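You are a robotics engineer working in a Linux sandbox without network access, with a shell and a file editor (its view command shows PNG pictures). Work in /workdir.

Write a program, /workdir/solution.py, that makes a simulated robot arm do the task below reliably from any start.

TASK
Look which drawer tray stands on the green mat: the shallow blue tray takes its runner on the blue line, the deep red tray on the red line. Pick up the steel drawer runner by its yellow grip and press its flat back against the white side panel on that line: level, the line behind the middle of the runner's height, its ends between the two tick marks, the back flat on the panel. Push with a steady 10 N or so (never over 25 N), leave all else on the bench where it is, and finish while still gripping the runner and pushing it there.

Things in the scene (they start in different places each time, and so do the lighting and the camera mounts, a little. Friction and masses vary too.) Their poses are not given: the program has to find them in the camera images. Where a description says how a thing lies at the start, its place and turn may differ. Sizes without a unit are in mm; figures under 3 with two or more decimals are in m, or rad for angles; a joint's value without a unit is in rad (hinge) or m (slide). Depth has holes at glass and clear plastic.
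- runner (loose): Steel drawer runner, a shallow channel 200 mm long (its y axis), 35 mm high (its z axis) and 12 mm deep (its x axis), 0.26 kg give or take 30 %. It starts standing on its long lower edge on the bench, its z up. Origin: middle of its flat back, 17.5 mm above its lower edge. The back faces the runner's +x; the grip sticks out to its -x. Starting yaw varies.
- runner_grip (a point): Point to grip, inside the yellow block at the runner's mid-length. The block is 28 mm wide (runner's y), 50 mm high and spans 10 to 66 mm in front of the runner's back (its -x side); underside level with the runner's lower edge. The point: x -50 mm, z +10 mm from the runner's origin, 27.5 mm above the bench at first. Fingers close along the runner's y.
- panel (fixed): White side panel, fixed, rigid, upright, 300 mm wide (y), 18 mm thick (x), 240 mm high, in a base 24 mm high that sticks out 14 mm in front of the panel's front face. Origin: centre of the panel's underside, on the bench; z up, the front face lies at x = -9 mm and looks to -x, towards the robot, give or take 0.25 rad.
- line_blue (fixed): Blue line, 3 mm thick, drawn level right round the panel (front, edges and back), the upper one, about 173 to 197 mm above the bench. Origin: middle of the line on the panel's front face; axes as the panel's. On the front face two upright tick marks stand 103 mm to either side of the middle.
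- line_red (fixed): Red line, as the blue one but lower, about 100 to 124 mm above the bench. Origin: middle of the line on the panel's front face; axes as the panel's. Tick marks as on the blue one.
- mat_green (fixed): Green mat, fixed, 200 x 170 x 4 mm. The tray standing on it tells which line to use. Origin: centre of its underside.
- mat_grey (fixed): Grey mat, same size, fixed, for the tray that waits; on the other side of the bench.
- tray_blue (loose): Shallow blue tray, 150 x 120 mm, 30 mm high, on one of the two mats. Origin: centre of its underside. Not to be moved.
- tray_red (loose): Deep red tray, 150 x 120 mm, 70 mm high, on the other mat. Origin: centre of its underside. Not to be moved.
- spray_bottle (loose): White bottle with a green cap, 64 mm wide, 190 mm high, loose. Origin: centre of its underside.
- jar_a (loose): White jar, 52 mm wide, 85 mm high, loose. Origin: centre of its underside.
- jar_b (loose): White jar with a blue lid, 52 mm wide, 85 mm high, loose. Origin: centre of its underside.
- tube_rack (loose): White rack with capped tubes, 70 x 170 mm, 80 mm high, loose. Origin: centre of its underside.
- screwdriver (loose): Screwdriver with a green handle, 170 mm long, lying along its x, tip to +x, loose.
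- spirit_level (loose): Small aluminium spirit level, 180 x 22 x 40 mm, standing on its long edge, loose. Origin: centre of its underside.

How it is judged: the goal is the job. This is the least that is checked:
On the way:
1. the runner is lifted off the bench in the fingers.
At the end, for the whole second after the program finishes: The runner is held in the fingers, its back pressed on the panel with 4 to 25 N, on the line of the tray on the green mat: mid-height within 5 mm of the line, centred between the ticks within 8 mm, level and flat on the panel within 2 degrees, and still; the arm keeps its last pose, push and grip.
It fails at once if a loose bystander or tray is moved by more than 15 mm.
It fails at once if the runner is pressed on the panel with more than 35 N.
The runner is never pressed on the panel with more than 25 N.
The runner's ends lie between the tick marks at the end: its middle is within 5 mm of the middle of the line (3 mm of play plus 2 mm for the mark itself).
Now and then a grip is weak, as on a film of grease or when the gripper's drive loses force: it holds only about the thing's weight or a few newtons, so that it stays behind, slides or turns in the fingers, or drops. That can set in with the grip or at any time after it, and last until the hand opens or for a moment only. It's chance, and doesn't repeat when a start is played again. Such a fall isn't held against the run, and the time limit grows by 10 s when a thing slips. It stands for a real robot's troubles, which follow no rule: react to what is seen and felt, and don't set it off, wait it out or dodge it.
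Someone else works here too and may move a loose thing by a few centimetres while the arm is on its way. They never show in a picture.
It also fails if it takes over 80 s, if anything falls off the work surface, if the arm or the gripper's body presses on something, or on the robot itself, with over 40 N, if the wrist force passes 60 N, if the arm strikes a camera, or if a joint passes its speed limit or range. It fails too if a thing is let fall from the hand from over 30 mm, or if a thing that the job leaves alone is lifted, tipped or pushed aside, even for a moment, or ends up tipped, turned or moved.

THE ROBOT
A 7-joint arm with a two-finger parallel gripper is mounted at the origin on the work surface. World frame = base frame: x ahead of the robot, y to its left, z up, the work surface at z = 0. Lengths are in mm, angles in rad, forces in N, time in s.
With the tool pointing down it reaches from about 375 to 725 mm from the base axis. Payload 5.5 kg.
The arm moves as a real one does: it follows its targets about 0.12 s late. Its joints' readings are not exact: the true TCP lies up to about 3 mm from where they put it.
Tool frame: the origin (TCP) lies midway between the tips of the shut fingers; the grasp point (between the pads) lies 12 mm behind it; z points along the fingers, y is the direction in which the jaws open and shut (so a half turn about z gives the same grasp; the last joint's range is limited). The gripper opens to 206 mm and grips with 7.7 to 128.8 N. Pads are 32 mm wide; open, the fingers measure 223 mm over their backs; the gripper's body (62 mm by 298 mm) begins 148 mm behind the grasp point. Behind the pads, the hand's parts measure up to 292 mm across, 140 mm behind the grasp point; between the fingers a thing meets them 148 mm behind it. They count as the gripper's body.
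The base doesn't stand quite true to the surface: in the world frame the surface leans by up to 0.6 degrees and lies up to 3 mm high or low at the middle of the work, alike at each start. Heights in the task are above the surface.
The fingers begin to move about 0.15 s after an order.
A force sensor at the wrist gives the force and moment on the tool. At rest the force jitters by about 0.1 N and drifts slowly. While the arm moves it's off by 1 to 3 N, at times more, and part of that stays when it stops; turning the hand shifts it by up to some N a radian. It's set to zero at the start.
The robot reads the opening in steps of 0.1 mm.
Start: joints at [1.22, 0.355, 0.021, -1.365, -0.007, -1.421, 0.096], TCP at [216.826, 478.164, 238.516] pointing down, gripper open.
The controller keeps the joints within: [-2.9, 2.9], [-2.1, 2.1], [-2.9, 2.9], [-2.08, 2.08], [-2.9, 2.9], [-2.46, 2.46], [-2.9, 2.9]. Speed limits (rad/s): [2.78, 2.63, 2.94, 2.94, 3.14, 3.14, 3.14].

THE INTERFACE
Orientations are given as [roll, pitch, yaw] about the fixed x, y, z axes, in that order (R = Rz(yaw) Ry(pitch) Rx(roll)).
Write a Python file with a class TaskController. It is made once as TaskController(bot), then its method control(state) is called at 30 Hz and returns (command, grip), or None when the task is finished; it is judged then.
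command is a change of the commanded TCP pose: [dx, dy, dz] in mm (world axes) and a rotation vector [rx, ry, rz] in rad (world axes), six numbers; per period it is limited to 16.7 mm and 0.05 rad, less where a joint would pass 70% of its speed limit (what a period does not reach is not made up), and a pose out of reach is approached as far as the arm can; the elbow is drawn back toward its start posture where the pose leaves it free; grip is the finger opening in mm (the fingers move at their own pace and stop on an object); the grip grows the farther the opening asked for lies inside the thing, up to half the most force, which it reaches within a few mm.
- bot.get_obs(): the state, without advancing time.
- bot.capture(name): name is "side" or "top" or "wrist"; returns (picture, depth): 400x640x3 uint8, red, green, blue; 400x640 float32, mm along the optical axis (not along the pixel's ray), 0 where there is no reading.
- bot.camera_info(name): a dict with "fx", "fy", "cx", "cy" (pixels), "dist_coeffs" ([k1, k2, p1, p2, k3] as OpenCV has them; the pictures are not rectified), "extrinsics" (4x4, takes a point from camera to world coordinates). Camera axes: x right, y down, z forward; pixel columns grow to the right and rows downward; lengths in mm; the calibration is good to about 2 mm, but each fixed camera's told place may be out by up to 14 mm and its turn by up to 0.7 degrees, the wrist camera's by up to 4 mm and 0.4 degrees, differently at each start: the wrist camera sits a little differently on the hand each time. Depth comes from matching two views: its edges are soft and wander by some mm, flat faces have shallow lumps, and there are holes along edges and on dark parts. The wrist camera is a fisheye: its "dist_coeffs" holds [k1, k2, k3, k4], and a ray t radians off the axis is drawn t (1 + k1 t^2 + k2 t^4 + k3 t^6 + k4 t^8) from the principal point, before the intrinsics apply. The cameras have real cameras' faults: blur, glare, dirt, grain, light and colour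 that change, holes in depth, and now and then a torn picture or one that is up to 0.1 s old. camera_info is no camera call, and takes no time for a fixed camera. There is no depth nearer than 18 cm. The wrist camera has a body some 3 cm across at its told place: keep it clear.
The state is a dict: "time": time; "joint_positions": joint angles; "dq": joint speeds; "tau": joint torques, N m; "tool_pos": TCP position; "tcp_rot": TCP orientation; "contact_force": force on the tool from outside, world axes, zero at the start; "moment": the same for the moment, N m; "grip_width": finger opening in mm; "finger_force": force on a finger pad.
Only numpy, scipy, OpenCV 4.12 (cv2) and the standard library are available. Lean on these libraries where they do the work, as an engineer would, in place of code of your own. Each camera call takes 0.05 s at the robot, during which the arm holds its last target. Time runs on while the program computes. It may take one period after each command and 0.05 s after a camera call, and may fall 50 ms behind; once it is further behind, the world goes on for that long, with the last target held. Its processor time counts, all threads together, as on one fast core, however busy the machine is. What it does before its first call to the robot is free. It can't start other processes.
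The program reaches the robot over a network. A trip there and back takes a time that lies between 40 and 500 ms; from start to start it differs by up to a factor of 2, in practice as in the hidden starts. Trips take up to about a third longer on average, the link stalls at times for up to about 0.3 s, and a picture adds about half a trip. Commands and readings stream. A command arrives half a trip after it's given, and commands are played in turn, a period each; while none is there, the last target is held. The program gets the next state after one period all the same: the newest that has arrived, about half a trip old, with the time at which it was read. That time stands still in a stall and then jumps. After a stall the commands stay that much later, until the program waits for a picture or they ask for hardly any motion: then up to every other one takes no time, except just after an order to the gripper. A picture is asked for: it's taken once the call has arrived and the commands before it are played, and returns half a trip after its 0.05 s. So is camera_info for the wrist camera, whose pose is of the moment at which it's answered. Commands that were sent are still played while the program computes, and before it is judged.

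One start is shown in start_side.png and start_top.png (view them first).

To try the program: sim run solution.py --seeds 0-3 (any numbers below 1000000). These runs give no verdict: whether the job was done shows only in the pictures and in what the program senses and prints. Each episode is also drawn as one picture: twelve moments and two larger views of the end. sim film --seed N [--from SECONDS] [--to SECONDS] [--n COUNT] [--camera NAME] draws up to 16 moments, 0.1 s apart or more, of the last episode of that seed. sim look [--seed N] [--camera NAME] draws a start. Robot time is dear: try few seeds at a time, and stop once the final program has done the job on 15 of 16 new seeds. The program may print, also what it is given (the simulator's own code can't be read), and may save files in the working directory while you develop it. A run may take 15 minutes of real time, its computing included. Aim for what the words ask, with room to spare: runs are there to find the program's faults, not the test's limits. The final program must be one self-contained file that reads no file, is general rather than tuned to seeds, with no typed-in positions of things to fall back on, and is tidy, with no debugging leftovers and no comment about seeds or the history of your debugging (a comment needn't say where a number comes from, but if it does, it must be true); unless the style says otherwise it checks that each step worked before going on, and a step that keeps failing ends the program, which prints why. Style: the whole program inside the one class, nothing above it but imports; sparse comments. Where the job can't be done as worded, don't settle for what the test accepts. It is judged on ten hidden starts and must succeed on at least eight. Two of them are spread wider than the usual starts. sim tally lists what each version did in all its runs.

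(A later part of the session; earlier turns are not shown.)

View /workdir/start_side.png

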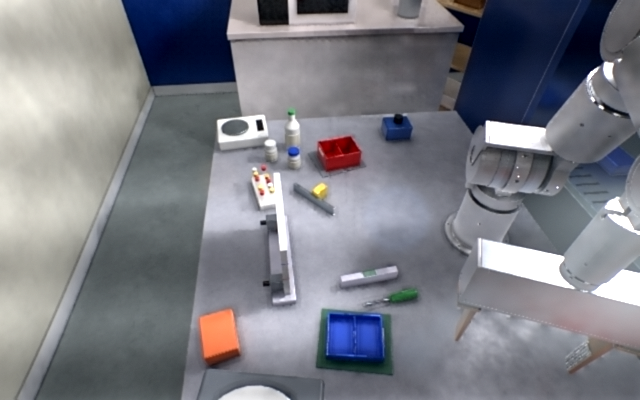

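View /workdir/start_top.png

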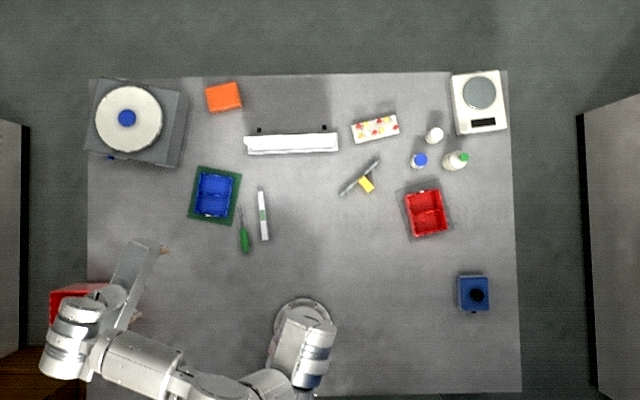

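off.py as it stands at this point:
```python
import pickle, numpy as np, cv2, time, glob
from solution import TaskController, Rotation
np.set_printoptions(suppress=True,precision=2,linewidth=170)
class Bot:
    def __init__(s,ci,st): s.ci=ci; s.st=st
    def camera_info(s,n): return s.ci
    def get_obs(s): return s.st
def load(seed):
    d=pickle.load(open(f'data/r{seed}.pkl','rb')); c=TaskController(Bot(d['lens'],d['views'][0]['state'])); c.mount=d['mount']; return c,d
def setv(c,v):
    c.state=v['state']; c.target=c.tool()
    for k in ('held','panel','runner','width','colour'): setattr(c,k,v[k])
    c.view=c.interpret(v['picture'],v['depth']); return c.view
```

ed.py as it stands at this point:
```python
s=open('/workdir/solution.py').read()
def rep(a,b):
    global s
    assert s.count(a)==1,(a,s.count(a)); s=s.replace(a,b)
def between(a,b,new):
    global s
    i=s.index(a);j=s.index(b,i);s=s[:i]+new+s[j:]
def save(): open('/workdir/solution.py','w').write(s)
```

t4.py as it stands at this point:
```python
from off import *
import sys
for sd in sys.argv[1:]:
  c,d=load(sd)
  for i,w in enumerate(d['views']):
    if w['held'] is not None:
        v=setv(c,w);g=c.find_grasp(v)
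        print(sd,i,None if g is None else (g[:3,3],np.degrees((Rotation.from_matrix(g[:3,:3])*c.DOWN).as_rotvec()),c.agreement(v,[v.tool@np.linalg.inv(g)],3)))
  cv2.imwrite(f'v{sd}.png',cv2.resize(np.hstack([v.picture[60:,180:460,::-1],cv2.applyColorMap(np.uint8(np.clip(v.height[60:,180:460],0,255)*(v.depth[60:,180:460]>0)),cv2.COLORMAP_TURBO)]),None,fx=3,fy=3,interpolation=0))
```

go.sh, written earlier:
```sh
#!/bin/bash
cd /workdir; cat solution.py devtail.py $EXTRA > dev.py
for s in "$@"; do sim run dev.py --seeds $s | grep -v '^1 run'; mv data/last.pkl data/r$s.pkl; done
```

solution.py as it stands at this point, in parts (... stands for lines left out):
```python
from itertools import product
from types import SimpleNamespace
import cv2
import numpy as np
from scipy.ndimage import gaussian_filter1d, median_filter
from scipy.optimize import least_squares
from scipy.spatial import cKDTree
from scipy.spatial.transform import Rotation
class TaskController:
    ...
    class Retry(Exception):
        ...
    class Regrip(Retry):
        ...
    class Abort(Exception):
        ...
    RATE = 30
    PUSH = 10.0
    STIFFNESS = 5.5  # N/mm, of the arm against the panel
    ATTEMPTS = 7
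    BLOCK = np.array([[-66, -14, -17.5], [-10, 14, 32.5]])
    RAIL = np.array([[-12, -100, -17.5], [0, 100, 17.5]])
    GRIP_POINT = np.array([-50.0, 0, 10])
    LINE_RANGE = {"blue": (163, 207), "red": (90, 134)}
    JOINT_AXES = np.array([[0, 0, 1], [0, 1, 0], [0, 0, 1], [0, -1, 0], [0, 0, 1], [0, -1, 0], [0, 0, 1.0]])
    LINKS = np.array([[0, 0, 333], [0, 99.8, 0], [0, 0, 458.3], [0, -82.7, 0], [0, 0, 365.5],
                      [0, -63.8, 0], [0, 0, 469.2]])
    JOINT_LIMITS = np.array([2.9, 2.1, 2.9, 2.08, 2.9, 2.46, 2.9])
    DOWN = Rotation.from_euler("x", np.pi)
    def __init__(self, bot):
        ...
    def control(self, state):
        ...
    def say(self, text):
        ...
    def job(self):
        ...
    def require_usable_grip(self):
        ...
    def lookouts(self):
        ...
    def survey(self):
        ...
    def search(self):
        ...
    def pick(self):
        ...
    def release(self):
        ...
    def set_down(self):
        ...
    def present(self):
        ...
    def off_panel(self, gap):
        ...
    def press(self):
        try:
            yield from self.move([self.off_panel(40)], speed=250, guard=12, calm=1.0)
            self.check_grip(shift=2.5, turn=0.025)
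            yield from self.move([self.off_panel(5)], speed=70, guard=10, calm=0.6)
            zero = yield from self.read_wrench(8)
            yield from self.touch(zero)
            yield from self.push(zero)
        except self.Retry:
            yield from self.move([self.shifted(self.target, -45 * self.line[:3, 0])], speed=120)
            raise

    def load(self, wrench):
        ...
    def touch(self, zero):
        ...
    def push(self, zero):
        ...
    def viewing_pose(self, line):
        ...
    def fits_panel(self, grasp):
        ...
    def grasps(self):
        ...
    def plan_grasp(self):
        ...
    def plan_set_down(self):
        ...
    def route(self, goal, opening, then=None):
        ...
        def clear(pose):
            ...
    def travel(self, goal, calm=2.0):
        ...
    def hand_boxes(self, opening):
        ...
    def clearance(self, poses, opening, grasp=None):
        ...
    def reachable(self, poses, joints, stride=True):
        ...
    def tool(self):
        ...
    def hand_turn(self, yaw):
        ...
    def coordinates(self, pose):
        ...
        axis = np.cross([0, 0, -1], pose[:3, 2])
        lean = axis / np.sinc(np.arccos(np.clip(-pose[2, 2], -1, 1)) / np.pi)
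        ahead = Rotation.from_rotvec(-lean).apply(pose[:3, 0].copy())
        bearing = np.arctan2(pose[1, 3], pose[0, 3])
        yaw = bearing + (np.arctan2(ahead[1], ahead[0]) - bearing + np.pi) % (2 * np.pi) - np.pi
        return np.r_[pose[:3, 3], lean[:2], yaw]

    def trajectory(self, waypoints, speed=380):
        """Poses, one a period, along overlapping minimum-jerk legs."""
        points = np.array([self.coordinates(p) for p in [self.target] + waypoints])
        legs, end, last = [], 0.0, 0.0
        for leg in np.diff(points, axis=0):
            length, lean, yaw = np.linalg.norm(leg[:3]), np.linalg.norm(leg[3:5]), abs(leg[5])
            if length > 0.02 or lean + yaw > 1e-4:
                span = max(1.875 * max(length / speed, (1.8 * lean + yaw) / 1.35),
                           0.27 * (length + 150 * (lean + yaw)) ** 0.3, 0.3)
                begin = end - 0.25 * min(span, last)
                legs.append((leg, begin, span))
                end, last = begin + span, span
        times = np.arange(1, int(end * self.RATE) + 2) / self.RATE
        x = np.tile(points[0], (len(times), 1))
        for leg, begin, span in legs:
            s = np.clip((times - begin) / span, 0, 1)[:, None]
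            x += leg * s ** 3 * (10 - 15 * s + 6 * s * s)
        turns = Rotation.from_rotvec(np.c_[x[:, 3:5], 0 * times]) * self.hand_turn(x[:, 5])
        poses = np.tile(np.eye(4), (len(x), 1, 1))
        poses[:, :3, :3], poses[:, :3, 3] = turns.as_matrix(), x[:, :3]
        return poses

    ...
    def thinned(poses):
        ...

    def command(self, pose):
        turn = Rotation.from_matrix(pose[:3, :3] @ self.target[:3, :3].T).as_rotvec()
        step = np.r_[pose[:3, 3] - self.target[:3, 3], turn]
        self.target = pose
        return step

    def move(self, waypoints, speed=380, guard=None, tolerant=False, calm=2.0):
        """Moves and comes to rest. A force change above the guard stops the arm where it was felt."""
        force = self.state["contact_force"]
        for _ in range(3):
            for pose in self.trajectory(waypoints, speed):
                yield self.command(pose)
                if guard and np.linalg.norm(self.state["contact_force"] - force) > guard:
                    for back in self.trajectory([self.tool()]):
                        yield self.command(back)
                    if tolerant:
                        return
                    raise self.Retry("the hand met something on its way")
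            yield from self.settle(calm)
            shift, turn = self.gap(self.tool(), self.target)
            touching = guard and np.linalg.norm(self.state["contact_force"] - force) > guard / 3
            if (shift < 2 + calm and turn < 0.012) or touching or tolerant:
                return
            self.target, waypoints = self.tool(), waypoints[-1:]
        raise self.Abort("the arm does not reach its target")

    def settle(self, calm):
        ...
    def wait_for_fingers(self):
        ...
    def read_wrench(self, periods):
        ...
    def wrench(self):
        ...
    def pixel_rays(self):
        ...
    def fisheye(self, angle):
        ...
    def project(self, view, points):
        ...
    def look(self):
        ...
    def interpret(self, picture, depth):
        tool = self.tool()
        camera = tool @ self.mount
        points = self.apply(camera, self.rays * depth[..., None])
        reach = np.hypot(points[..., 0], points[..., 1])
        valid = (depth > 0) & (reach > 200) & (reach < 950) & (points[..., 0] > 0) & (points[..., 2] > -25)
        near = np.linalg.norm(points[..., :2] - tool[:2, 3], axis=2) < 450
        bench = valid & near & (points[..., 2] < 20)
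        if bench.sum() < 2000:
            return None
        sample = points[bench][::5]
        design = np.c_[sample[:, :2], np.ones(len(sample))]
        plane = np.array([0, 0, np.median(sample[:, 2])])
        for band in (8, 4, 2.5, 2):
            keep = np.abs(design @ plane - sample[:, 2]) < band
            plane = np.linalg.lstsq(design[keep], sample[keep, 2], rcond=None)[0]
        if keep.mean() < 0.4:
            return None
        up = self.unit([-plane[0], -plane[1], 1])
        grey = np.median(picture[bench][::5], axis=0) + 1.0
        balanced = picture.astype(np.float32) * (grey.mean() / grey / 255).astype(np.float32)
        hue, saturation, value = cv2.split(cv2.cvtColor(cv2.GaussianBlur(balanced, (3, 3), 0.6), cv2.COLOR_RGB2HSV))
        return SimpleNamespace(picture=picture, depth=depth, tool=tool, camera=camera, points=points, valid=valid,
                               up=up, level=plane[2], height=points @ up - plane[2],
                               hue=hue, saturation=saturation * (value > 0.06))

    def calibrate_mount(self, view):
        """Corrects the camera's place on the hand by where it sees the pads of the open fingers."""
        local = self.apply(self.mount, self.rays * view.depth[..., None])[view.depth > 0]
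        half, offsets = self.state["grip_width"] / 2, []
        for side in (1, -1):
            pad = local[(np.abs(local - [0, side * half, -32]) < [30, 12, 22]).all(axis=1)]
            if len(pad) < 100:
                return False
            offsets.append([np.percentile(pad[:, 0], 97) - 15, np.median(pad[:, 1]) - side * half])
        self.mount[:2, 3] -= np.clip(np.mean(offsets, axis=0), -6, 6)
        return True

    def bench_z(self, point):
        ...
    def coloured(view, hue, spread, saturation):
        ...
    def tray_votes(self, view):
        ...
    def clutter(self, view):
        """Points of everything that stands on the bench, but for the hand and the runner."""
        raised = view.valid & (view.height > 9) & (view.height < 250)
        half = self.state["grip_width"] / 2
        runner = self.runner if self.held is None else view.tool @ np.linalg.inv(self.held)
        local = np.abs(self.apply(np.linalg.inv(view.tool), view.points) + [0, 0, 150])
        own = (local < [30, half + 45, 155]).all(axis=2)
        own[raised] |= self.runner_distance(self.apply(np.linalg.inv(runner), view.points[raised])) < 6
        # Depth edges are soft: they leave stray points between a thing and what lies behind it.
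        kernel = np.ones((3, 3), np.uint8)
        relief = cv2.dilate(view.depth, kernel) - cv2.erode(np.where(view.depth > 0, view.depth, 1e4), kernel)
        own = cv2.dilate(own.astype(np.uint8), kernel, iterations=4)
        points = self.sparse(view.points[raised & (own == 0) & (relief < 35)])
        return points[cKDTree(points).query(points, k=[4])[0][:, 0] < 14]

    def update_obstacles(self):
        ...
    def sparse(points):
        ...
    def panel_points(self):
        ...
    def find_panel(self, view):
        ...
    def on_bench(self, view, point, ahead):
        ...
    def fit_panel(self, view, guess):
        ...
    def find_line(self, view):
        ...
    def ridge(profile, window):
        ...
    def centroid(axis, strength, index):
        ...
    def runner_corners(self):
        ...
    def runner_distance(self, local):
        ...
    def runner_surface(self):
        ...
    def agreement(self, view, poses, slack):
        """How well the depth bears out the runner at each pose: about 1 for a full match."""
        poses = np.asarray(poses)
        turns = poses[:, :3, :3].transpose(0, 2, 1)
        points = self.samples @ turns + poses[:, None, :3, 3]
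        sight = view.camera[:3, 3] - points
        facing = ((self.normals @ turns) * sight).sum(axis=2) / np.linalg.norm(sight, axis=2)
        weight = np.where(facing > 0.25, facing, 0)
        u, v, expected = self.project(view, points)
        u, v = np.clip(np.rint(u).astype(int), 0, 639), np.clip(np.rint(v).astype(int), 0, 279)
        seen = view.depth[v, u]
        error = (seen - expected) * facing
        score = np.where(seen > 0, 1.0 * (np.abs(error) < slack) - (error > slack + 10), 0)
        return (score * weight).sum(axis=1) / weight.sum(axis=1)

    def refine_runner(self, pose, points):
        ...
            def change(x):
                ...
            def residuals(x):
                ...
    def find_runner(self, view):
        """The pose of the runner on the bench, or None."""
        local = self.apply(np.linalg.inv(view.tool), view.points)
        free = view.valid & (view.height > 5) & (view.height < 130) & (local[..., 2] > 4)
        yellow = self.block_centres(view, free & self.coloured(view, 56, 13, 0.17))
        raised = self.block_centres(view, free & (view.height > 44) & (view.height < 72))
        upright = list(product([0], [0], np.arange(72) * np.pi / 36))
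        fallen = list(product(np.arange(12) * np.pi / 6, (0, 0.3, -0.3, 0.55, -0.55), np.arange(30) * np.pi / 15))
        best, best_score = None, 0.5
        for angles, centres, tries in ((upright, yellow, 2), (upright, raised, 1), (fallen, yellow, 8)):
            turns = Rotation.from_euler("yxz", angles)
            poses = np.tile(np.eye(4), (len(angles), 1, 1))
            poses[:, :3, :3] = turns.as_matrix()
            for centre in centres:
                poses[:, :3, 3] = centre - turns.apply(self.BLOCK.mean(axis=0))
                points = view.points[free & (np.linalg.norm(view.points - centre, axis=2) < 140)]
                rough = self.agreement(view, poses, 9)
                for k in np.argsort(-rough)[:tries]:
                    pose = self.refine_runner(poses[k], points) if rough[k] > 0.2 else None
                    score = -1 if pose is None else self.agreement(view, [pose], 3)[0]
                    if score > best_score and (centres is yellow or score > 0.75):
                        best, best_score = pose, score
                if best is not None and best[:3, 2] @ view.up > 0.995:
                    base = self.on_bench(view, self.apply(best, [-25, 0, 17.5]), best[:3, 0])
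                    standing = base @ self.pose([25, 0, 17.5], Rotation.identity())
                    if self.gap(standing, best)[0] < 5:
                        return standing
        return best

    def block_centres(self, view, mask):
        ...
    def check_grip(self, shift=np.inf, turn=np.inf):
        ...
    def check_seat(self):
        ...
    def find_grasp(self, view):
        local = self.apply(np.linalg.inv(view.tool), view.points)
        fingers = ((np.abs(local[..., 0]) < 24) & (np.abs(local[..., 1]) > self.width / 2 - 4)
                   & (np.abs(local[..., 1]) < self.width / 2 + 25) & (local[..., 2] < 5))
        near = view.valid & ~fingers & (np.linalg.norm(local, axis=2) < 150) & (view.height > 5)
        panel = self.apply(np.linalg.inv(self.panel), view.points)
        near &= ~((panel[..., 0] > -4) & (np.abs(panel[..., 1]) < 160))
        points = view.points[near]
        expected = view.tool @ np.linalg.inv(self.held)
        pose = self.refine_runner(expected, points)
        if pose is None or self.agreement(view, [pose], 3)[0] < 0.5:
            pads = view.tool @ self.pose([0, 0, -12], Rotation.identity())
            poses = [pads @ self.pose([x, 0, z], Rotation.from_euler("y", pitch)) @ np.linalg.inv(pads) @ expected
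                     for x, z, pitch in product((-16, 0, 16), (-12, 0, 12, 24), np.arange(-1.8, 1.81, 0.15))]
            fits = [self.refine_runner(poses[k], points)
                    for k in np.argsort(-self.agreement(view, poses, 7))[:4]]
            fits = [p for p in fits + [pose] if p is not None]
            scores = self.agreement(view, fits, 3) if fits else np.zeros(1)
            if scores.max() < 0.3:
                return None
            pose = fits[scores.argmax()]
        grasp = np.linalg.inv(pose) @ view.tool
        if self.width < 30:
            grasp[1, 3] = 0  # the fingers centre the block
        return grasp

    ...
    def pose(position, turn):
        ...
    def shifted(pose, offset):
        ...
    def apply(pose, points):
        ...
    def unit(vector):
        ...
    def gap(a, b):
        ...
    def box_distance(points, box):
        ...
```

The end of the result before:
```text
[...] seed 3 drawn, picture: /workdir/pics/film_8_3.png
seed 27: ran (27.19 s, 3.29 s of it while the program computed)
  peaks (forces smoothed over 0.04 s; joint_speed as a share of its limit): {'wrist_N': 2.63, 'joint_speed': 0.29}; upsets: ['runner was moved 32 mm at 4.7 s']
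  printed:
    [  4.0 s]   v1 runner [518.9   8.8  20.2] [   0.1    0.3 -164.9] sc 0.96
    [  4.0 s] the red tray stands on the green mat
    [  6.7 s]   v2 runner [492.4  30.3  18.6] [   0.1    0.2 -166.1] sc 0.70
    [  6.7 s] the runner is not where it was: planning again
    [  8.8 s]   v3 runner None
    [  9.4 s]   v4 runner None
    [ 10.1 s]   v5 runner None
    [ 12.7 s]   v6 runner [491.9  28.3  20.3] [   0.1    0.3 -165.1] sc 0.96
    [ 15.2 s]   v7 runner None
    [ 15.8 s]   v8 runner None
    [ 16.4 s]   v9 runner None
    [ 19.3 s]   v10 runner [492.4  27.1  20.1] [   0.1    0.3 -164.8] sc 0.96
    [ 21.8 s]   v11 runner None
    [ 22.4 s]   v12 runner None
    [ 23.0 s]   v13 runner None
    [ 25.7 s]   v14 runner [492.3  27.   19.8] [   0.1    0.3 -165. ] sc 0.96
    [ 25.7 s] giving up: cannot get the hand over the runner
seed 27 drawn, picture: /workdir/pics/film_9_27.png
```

```bash
cd /workdir; cat > sv.py <<'E'
from off import *
import sys
o=[]
for a in sys.argv[1:]:
  sd,i=a.split(':');c,d=load(sd);v=setv(c,d['views'][int(i)])
  o.append(cv2.resize(np.hstack([v.picture[90:,160:480,::-1],cv2.applyColorMap(np.uint8(np.clip(v.height[90:,160:480]*2+10,0,255)*(v.depth[90:,160:480]>0)),cv2.COLORMAP_TURBO)]),None,fx=2.5,fy=2.5,interpolation=0))
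cv2.imwrite('m.png',np.vstack(o))
E
python3 sv.py 27:3 0:2 0:4
```

View /workdir/m.png

View /workdir/pics/film_7_0.png

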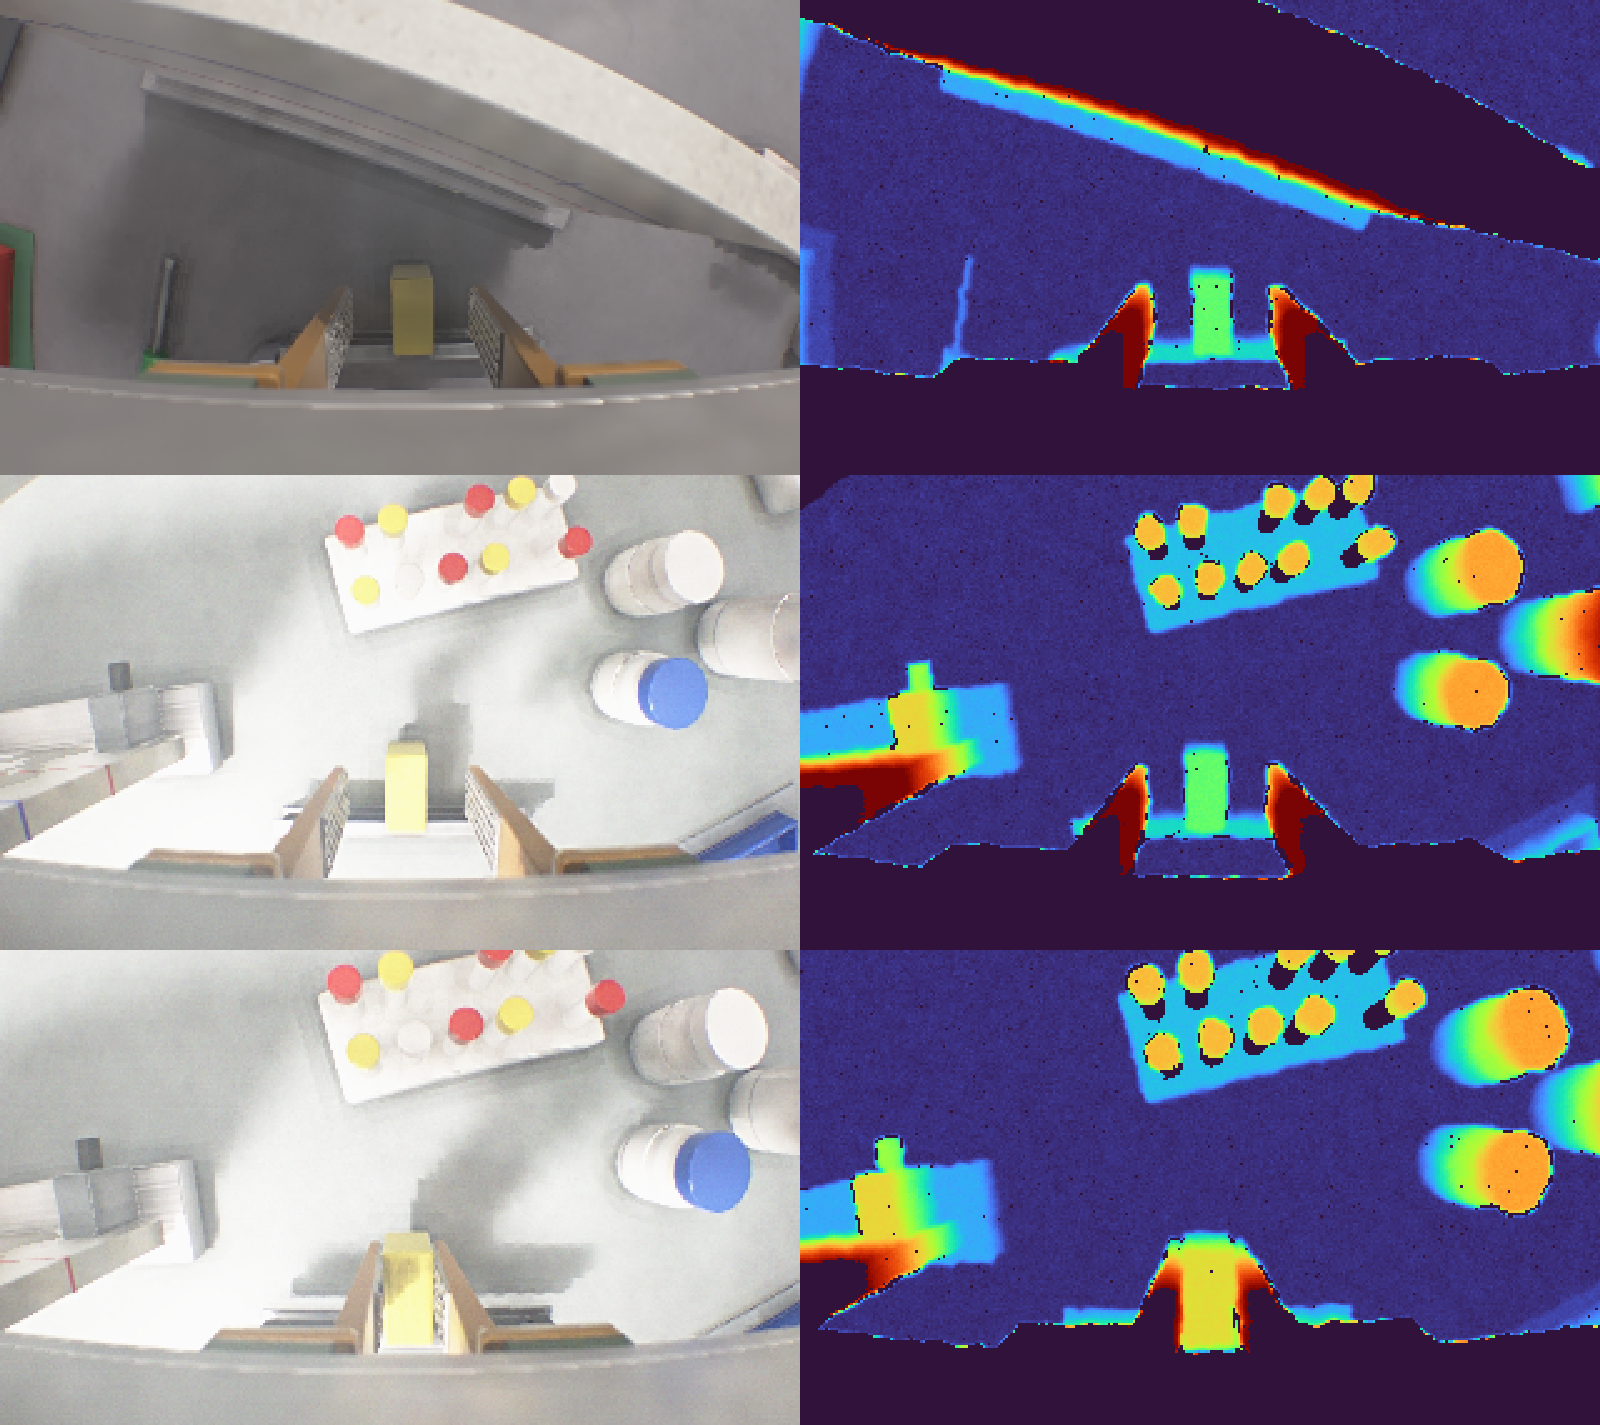

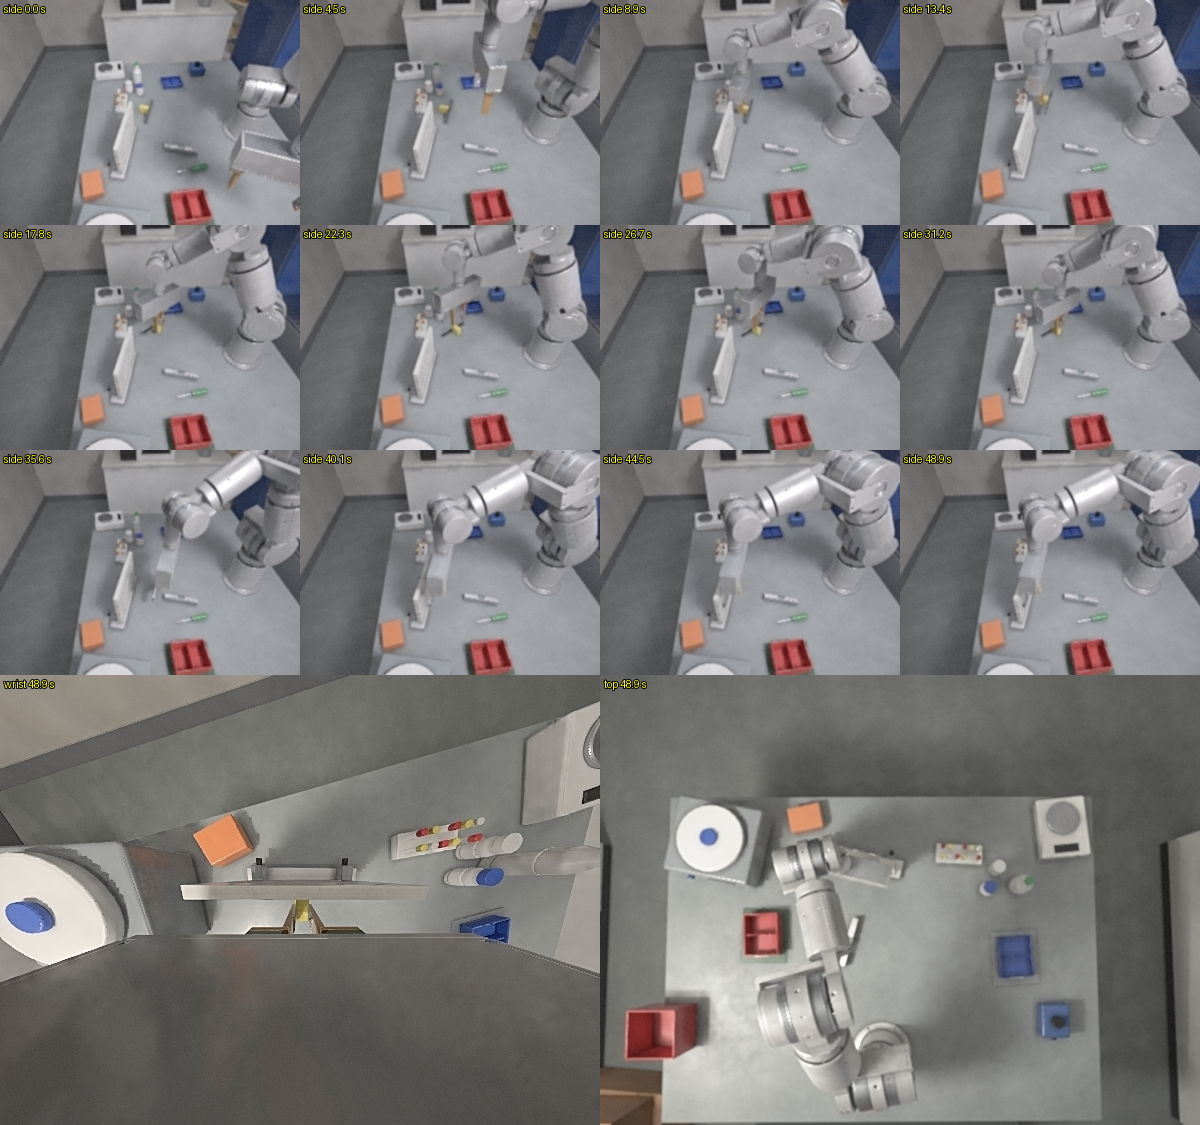

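```bash
cd /workdir; python3 - <<'E'
from ed import *
rep('''        return (score * weight).sum(axis=1) / weight.sum(axis=1)
''','''        shown = weight * ~view.hidden[v, u]
        return (score * shown).sum(axis=1) / np.maximum(shown.sum(axis=1), 0.4 * weight.sum(axis=1))
''')
rep("score = np.where(seen > 0, 1.0 * (np.abs(error) < slack) - (error > slack + 10), 0)","score = 1.0 * (np.abs(error) < slack) - (error > slack + 10)")
rep("        seen = view.depth[v, u]\n        error = (seen - expected) * facing","        error = (view.depth[v, u] - expected) * facing")
rep('''        return SimpleNamespace(picture=picture, depth=depth, tool=tool, camera=camera, points=points, valid=valid,
                               up=up, level=plane[2], height=points @ up - plane[2],
''','''        local = self.apply(np.linalg.inv(tool), points)
        beyond_pad = np.abs(local[..., 1]) - self.state["grip_width"] / 2
        fingers = (np.abs(local[..., 0]) < 24) & (beyond_pad > -3) & (beyond_pad < 30) & (local[..., 2] < 4)
        hidden = (cv2.dilate(fingers.astype(np.uint8), np.ones((3, 3), np.uint8)) > 0) | (depth <= 0)
        return SimpleNamespace(picture=picture, depth=depth, tool=tool, camera=camera, points=points, local=local,
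                               valid=valid, hidden=hidden, up=up, level=plane[2], height=points @ up - plane[2],
''')
rep('''        local = self.apply(np.linalg.inv(view.tool), view.points)
        free = view.valid & (view.height > 5) & (view.height < 130) & (local[..., 2] > 4)
''','''        free = view.valid & ~view.hidden & (view.height > 5) & (view.height < 130)
''')
between('''        local = self.apply(np.linalg.inv(view.tool), view.points)
        fingers =''',"        panel = self.apply",'''        near = view.valid & ~view.hidden & (np.linalg.norm(view.local, axis=2) < 150) & (view.height > 5)
''')
rep('''        local = np.abs(self.apply(np.linalg.inv(view.tool), view.points) + [0, 0, 150])
        own = (local < [30, half + 45, 155]).all(axis=2)
''','''        own = (np.abs(view.local + [0, 0, 150]) < [30, half + 45, 155]).all(axis=2)
''')
rep("local = self.apply(self.mount, self.rays * view.depth[..., None])[view.depth > 0]","local = view.local[view.depth > 0]")
rep("self.agreement(view, [pose], 3)[0] < 0.5:","self.agreement(view, [pose], 3)[0] < 0.75:")
rep("if scores.max() < 0.3:","if scores.max() < 0.4:")
between('        """Poses, one a period','        turns = Rotation.from_rotvec(np.c_[x','''        """Poses, one a period, along overlapping legs with smooth ramps."""
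        points = np.array([self.coordinates(p) for p in [self.target] + waypoints])
        legs, end = [], 0
        for leg in np.diff(points, axis=0):
            length, lean, yaw = np.linalg.norm(leg[:3]), np.linalg.norm(leg[3:5]), abs(leg[5])
            if length > 0.02 or lean + yaw > 1e-4:
                size = length + 150 * (lean + yaw)
                cruise = max(length / speed, (1.8 * lean + yaw) / 1.3, min(0.36, size / 30))
                ramp = np.hanning(int(np.interp(size, (3, 30, 150), (10, 19, 26))))
                profile = np.convolve(np.ones(int(cruise * self.RATE) + 1), ramp)
                begin = max(0, end - min(len(ramp) * 2 // 3, len(profile) // 2))
                legs.append((begin, profile[:, None] / profile.sum() * leg))
                end = begin + len(profile)
        steps = np.zeros((max(end, 1), 6))
        for begin, leg in legs:
            steps[begin:begin + len(leg)] += leg
        x = points[0] + steps.cumsum(axis=0)
''')
rep("np.c_[x[:, 3:5], 0 * times]","x[:, 3:] * [1, 1, 0]")
rep("speed=380):\n        \"\"\"Poses","speed=330):\n        \"\"\"Poses");rep("speed=380, guard","speed=330, guard")
rep("self.off_panel(5)","self.off_panel(4)")
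save()
E
python3 t4.py 0; cat > t5.py <<'E'
from off import *
import sys
for sd in sys.argv[1:]:
  c,d=load(sd)
  for i,w in enumerate(d['views']):
    if w['held'] is None:
        v=setv(c,w);t=time.time();g=c.find_runner(v)
        print(sd,i,None if g is None else (g[:3,3],np.degrees(Rotation.from_matrix(g[:3,:3]).as_euler('yxz')),c.agreement(v,[g],3)),round(time.time()-t,2))
E
python3 t5.py 27 0; ./go.sh 27 36 25
```

```text
0 3 (array([-50.33,   0.  ,  -1.11]), array([  1.6 ,   1.21, 179.1 ]), array([0.78]))
0 4 (array([-50.36,   0.  ,  -1.08]), array([  1.2 ,   1.01, 179.24]), array([0.78]))
0 5 (array([-50.33,   0.  ,  -1.22]), array([ -0.26,   2.24, 179.02]), array([0.82]))
0 8 (array([-50.55,   0.  ,  -1.23]), array([-0.02, -0.21,  0.17]), array([1.]))
0 9 (array([-50.43,   0.  ,  -1.37]), array([-0.15, -0.31,  0.17]), array([1.]))
0 10 (array([-50.45,   0.  ,  -1.46]), array([-0.02, -0.56,  0.16]), array([1.]))
0 11 (array([-50.53,   0.  ,  -1.31]), array([-0.1 , -0.39,  0.05]), array([1.]))
0 12 (array([-47.69,   0.  ,  -1.34]), array([ 0.95,  0.17, 10.83]), array([0.31]))
0 13 (array([-47.39,   0.  ,  -1.29]), array([-1.15, -0.23, -6.74]), array([0.44]))
0 14 (array([-47.64,   0.  ,  -1.34]), array([-0.02, -0.29, -5.36]), array([0.75]))
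0 15 None
27 0 None 0.04
27 1 (array([518.92,   8.81,  20.21]), array([   0.09,    0.27, -164.94]), array([0.96])) 0.05
27 2 (array([492.38,  30.24,  18.6 ]), array([   0.1 ,    0.21, -166.06]), array([1.])) 0.05
27 3 (array([489.94,  28.95,  18.76]), array([   0.02,    0.21, -164.17]), array([0.93])) 0.05
27 4 (array([491.27,  30.14,  19.4 ]), array([   0.15,    0.23, -164.67]), array([0.89])) 0.05
27 5 (array([491.14,  29.86,  19.41]), array([   0.15,    0.22, -164.5 ]), array([0.9])) 0.05
27 6 (array([491.9 ,  28.26,  20.25]), array([   0.13,    0.27, -165.05]), array([0.96])) 0.04
27 7 (array([491.03,  30.07,  19.3 ]), array([   0.17,    0.21, -164.29]), array([0.86])) 0.08
27 8 (array([491.38,  29.78,  19.36]), array([   0.16,    0.22, -164.32]), array([0.88])) 0.05
27 9 (array([491.29,  29.81,  19.33]), array([   0.17,    0.23, -164.22]), array([0.87])) 0.03
27 10 (array([492.43,  27.07,  20.07]), array([   0.11,    0.27, -164.8 ]), array([1.])) 0.04
27 11 (array([490.88,  29.85,  18.88]), array([   0.12,    0.22, -164.16]), array([0.93])) 0.05
27 12 (array([491.65,  29.21,  19.38]), array([   0.16,    0.23, -164.3 ]), array([0.85])) 0.05
27 13 (array([491.06,  30.38,  19.34]), array([   0.17,    0.22, -164.38]), array([0.83])) 0.05
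27 14 (array([492.3 ,  27.02,  19.84]), array([   0.08,    0.26, -165.03]), array([0.96])) 0.04
0 0 None 0.01
0 1 (array([ 540.83, -195.69,   20.33]), array([ -0.15,  -0.31, 161.75]), array([0.98])) 0.04
0 2 (array([ 540.77, -193.04,   20.5 ]), array([ -0.19,  -0.41, 161.54]), array([0.87])) 0.05
0 6 (array([ 515.06, -274.97,   19.62]), array([  0.02,  -0.23, -53.4 ]), array([0.9])) 0.04
0 7 (array([ 514.42, -270.81,   19.47]), array([  0.33,   0.38, -53.74]), array([1.])) 0.04
seed 27: ran (56.64 s, 1.04 s of it while the program computed)
  peaks (forces smoothed over 0.04 s; joint_speed as a share of its limit): {'wrist_N': 28.89, 'joint_speed': 0.41}; upsets: ['runner was moved 32 mm at 4.7 s']
  printed:
    [  4.0 s]   v1 runner [518.7   8.7  20.1] [   0.1    0.3 -164.8] sc 0.96
    [  4.0 s] the red tray stands on the green mat
    [  6.7 s]   v2 runner [492.4  30.9  18.6] [   0.1    0.2 -166. ] sc 1.00
    [  6.7 s] the runner is not where it was: planning again
    [  8.7 s]   v3 runner [491.8  29.9  20.2] [   0.3    0.2 -164.3] sc 0.95
    [ 12.8 s]   v4 grasp [-48.9   0.    0.4] [-10.22   2.57 179.53] sc 0.81 ff 64
    [ 16.9 s] the runner slipped by 2.6 mm and 6.7 deg: trying again
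    [ 17.2 s]   v5 runner [493.7  30.8  19.4] [   0.2    0.2 -163.9] sc 0.92
    [ 18.8 s]   v6 runner [494.5  30.5  19.3] [   0.2    0.2 -164.1] sc 0.98
    [ 22.7 s]   v7 grasp [-49.9   0.   -1.1] [  0.83  -0.64 179.71] sc 0.75 ff 64
    [ 22.7 s] runner lifted
    [ 22.7 s] this hold does not suit the panel: gripping anew
    [ 23.1 s]   v8 grasp [-49.7   0.   -1.1] [  0.47  -0.96 179.87] sc 0.72 ff 64
    [ 28.3 s]   v9 grasp [-50.    0.   -1.1] [  1.05  -0.43 179.69] sc 0.70 ff 64
    [ 32.9 s]   v10 runner [505.3 -23.6  19.4] [ -0.    0.4 -29.1] sc 0.93
    [ 37.4 s]   v11 runner [501.8 -21.9  19. ] [ -0.   -0.1 -29.1] sc 1.00
    [ 42.0 s]   v12 grasp [-50.    0.   -1.3] [ 0.11 -0.33  0.45] sc 1.00 ff 64
    [ 42.0 s] runner lifted
    [ 44.4 s]   v13 grasp [-50.    0.   -1.3] [ 0.13 -0.33  0.37] sc 1.00 ff 64
    [ 44.4 s]   v13 line [639.4 112.8 112. ] [-0.21 -0.2  -5.03]
    [ 44.8 s]   v14 grasp [-50.1   0.   -1.3] [ 0.19 -0.35  0.41] sc 1.00 ff 64
    [ 44.8 s]   v14 line [639.7 111.1 112.1] [-0.22 -0.23 -5.25]
    [ 46.4 s]   v15 grasp [-50.    0.   -1.3] [ 0.08 -0.28  0.28] sc 1.00 ff 64
    [ 46.4 s]   v15 line [639.5 112.1 112. ] [-0.18 -0.19 -5.11]
    [ 48.3 s]   v16 grasp [-50.    0.   -1.2] [ 0.12 -0.3   0.24] sc 1.00 ff 64
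    [ 53.0 s] seat 0.1 0.26 324
    [ 53.2 s] push 8.5 at -39
    [ 54.1 s] seat 0.2 0.50 323
    [ 54.3 s] push 9.8 at -35
    [ 54.9 s] seat -0.1 0.35 323
    [ 55.1 s] push 11.1 at -31
    [ 55.1 s] runner pressed on the red line with 11.1 N
seed 27 drawn, picture: /workdir/pics/film_10_27.png
seed 36: ran (56.03 s, 0.43 s of it while the program computed)
  peaks (forces smoothed over 0.04 s; joint_speed as a share of its limit): {'wrist_N': 17.75, 'joint_speed': 0.48}
  printed:
    [  4.3 s]   v1 runner [523.   17.2  16.9] [-0.1 -0.3 98.7] sc 0.96
    [  4.3 s] the blue tray stands on the green mat
    [  7.6 s]   v2 runner [523.3  19.2  18.3] [-0.2 -0.5 99.5] sc 1.00
    [ 11.9 s]   v3 grasp [-34.3  -0.4  -4.1] [ -0.22   0.01 -90.11] sc 1.00 ff 64
    [ 11.9 s] runner lifted
    [ 11.9 s] this hold does not suit the panel: gripping anew
    [ 12.5 s]   v4 grasp [-34.   -0.7  -4.3] [  0.18  -0.52 -90.03] sc 1.00 ff 64
    [ 15.7 s]   v5 grasp [-34.1  -0.5  -4.2] [  0.01  -0.09 -90.22] sc 0.95 ff 64
    [ 20.3 s]   v6 runner [505.3 -26.4  16.5] [-0.2 -0.3 77.7] sc 1.00
    [ 24.0 s]   v7 runner [504.7 -27.8  16.6] [-0.4  0.  77.5] sc 1.00
    [ 28.5 s]   v8 grasp [-50.1   0.   -1.8] [-0.06 -0.33  0.11] sc 1.00 ff 64
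    [ 28.5 s] runner lifted
    [ 32.6 s]   v9 grasp [-49.    0.   -0.7] [-0.06 -6.16 -0.16] sc 1.00 ff 64
    [ 32.6 s]   v9 line [685.1  63.4 187.1] [ 0.15 -0.36 -2.9 ]
    [ 33.1 s]   v10 grasp [-48.7   0.   -0.7] [-0.18 -6.   -0.15] sc 1.00 ff 64
    [ 33.1 s]   v10 line [685.   63.3 187.2] [ 0.12 -0.35 -2.93]
    [ 35.4 s]   v11 grasp [-48.6   0.   -0.6] [-0.08 -5.91 -0.16] sc 1.00 ff 64
    [ 39.9 s] seat 0.3 -0.23 336
    [ 40.1 s] push 10.5 at 49
    [ 40.8 s] seat 0.7 0.44 334
    [ 41.0 s] push 12.7 at 42
    [ 42.1 s] seat 0.7 0.69 336
    [ 42.3 s] push 16.9 at 35
    [ 43.4 s] seat 0.2 0.25 336
    [ 43.6 s] push 3.1 at 83
    [ 44.6 s] seat 0.2 0.04 335
    [ 44.8 s] push 15.4 at 36
    [ 45.9 s] seat 0.3 0.34 335
    [ 46.1 s] push 6.5 at 67
    [ 47.1 s] seat -0.1 0.14 334
    [ 47.3 s] push 15.6 at 35
    [ 48.3 s] seat 0.6 0.34 334
    [ 48.6 s] push 5.2 at 59
    [ 49.6 s] seat 0.5 0.27 335
    [ 49.8 s] push 12.7 at -3
    [ 50.9 s] seat 0.9 0.78 334
    [ 51.1 s] push 12.7 at -2
    [ 52.1 s] seat 0.8 0.53 334
    [ 52.3 s] push 5.5 at -47
    [ 53.4 s] seat 0.8 0.50 333
    [ 53.6 s] push 9.8 at -40
    [ 54.3 s] seat 0.6 0.08 336
    [ 54.5 s] push 9.9 at -39
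    [ 54.5 s] runner pressed on the blue line with 9.9 N
seed 36 drawn, picture: /workdir/pics/film_11_36.png
seed 25: ran (57.95 s, 0.6 s of it while the program computed)
  peaks (forces smoothed over 0.04 s; joint_speed as a share of its limit): {'wrist_N': 14.26, 'joint_speed': 0.41}
  printed:
    [  4.3 s]   v1 runner [500.5 -25.8  19. ] [  0.1  -0.3 163.6] sc 0.96
    [  4.3 s] the red tray stands on the green mat
    [  7.2 s]   v2 runner [499.9 -22.6  19.2] [  0.1  -0.3 163.7] sc 0.84
    [ 12.2 s]   v3 grasp [-50.9   0.   -1.3] [  1.57  -0.83 179.91] sc 0.77 ff 64
    [ 12.2 s] runner lifted
    [ 12.2 s] this hold does not suit the panel: gripping anew
    [ 12.7 s]   v4 grasp [-50.8   0.   -1.4] [  1.07   0.03 179.84] sc 0.78 ff 64
    [ 16.5 s]   v5 grasp [-50.7   0.   -1.3] [  0.87  -1.44 179.91] sc 0.80 ff 64
    [ 21.2 s]   v6 runner [ 468.1 -116.1   18.9] [   0.2   -0.2 -122.5] sc 0.94
    [ 26.5 s]   v7 runner [ 470.1 -113.4   18.8] [   0.1    0.2 -123.3] sc 1.00
    [ 31.0 s]   v8 grasp [-50.2   0.   -1.8] [-0.01 -0.26  0.31] sc 1.00 ff 64
    [ 31.0 s] runner lifted
    [ 35.9 s]   v9 grasp [-50.    0.   -1.8] [ 0.02 -0.29  0.16] sc 1.00 ff 64
    [ 35.9 s]   v9 line [654.4  45.9 121.1] [ 0.28 -0.18 -3.93]
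    [ 36.3 s]   v10 grasp [-50.    0.   -1.8] [-0.04 -0.47  0.23] sc 1.00 ff 64
    [ 36.3 s]   v10 line [654.2  46.  121.2] [ 0.3  -0.19 -3.92]
    [ 38.8 s]   v11 grasp [-50.1   0.   -1.7] [ 0.02 -0.34  0.19] sc 1.00 ff 64
    [ 43.1 s] seat 0.2 0.23 322
    [ 43.4 s] push 7.5 at -2
    [ 44.4 s] seat -0.1 -0.12 323
    [ 44.6 s] push 8.6 at 1
    [ 45.3 s] seat 0.2 0.20 321
    [ 45.5 s] push 6.5 at 3
    [ 46.6 s] seat -0.2 0.11 323
    [ 46.8 s] push 11.1 at 0
    [ 47.6 s] seat -0.5 -0.26 323
    [ 47.8 s] push 8.0 at -6
    [ 48.8 s] seat -0.1 0.22 320
    [ 49.0 s] push 12.3 at -0
    [ 50.1 s] seat -0.3 0.02 321
    [ 50.3 s] push 5.3 at -7
    [ 51.3 s] seat -0.4 0.01 317
    [ 51.5 s] push 13.6 at -3
    [ 52.6 s] seat -0.5 -0.28 320
    [ 52.8 s] push 8.4 at -3
    [ 54.0 s] seat -0.6 -0.29 321
    [ 54.2 s] push 8.4 at -3
    [ 55.2 s] seat -0.3 0.06 320
    [ 55.4 s] push 11.5 at 0
    [ 56.1 s] seat -0.7 -0.46 319
    [ 56.4 s] push 11.4 at -3
    [ 56.4 s] runner pressed on the red line with 11.4 N
seed 25 drawn, picture: /workdir/pics/film_12_25.png
```

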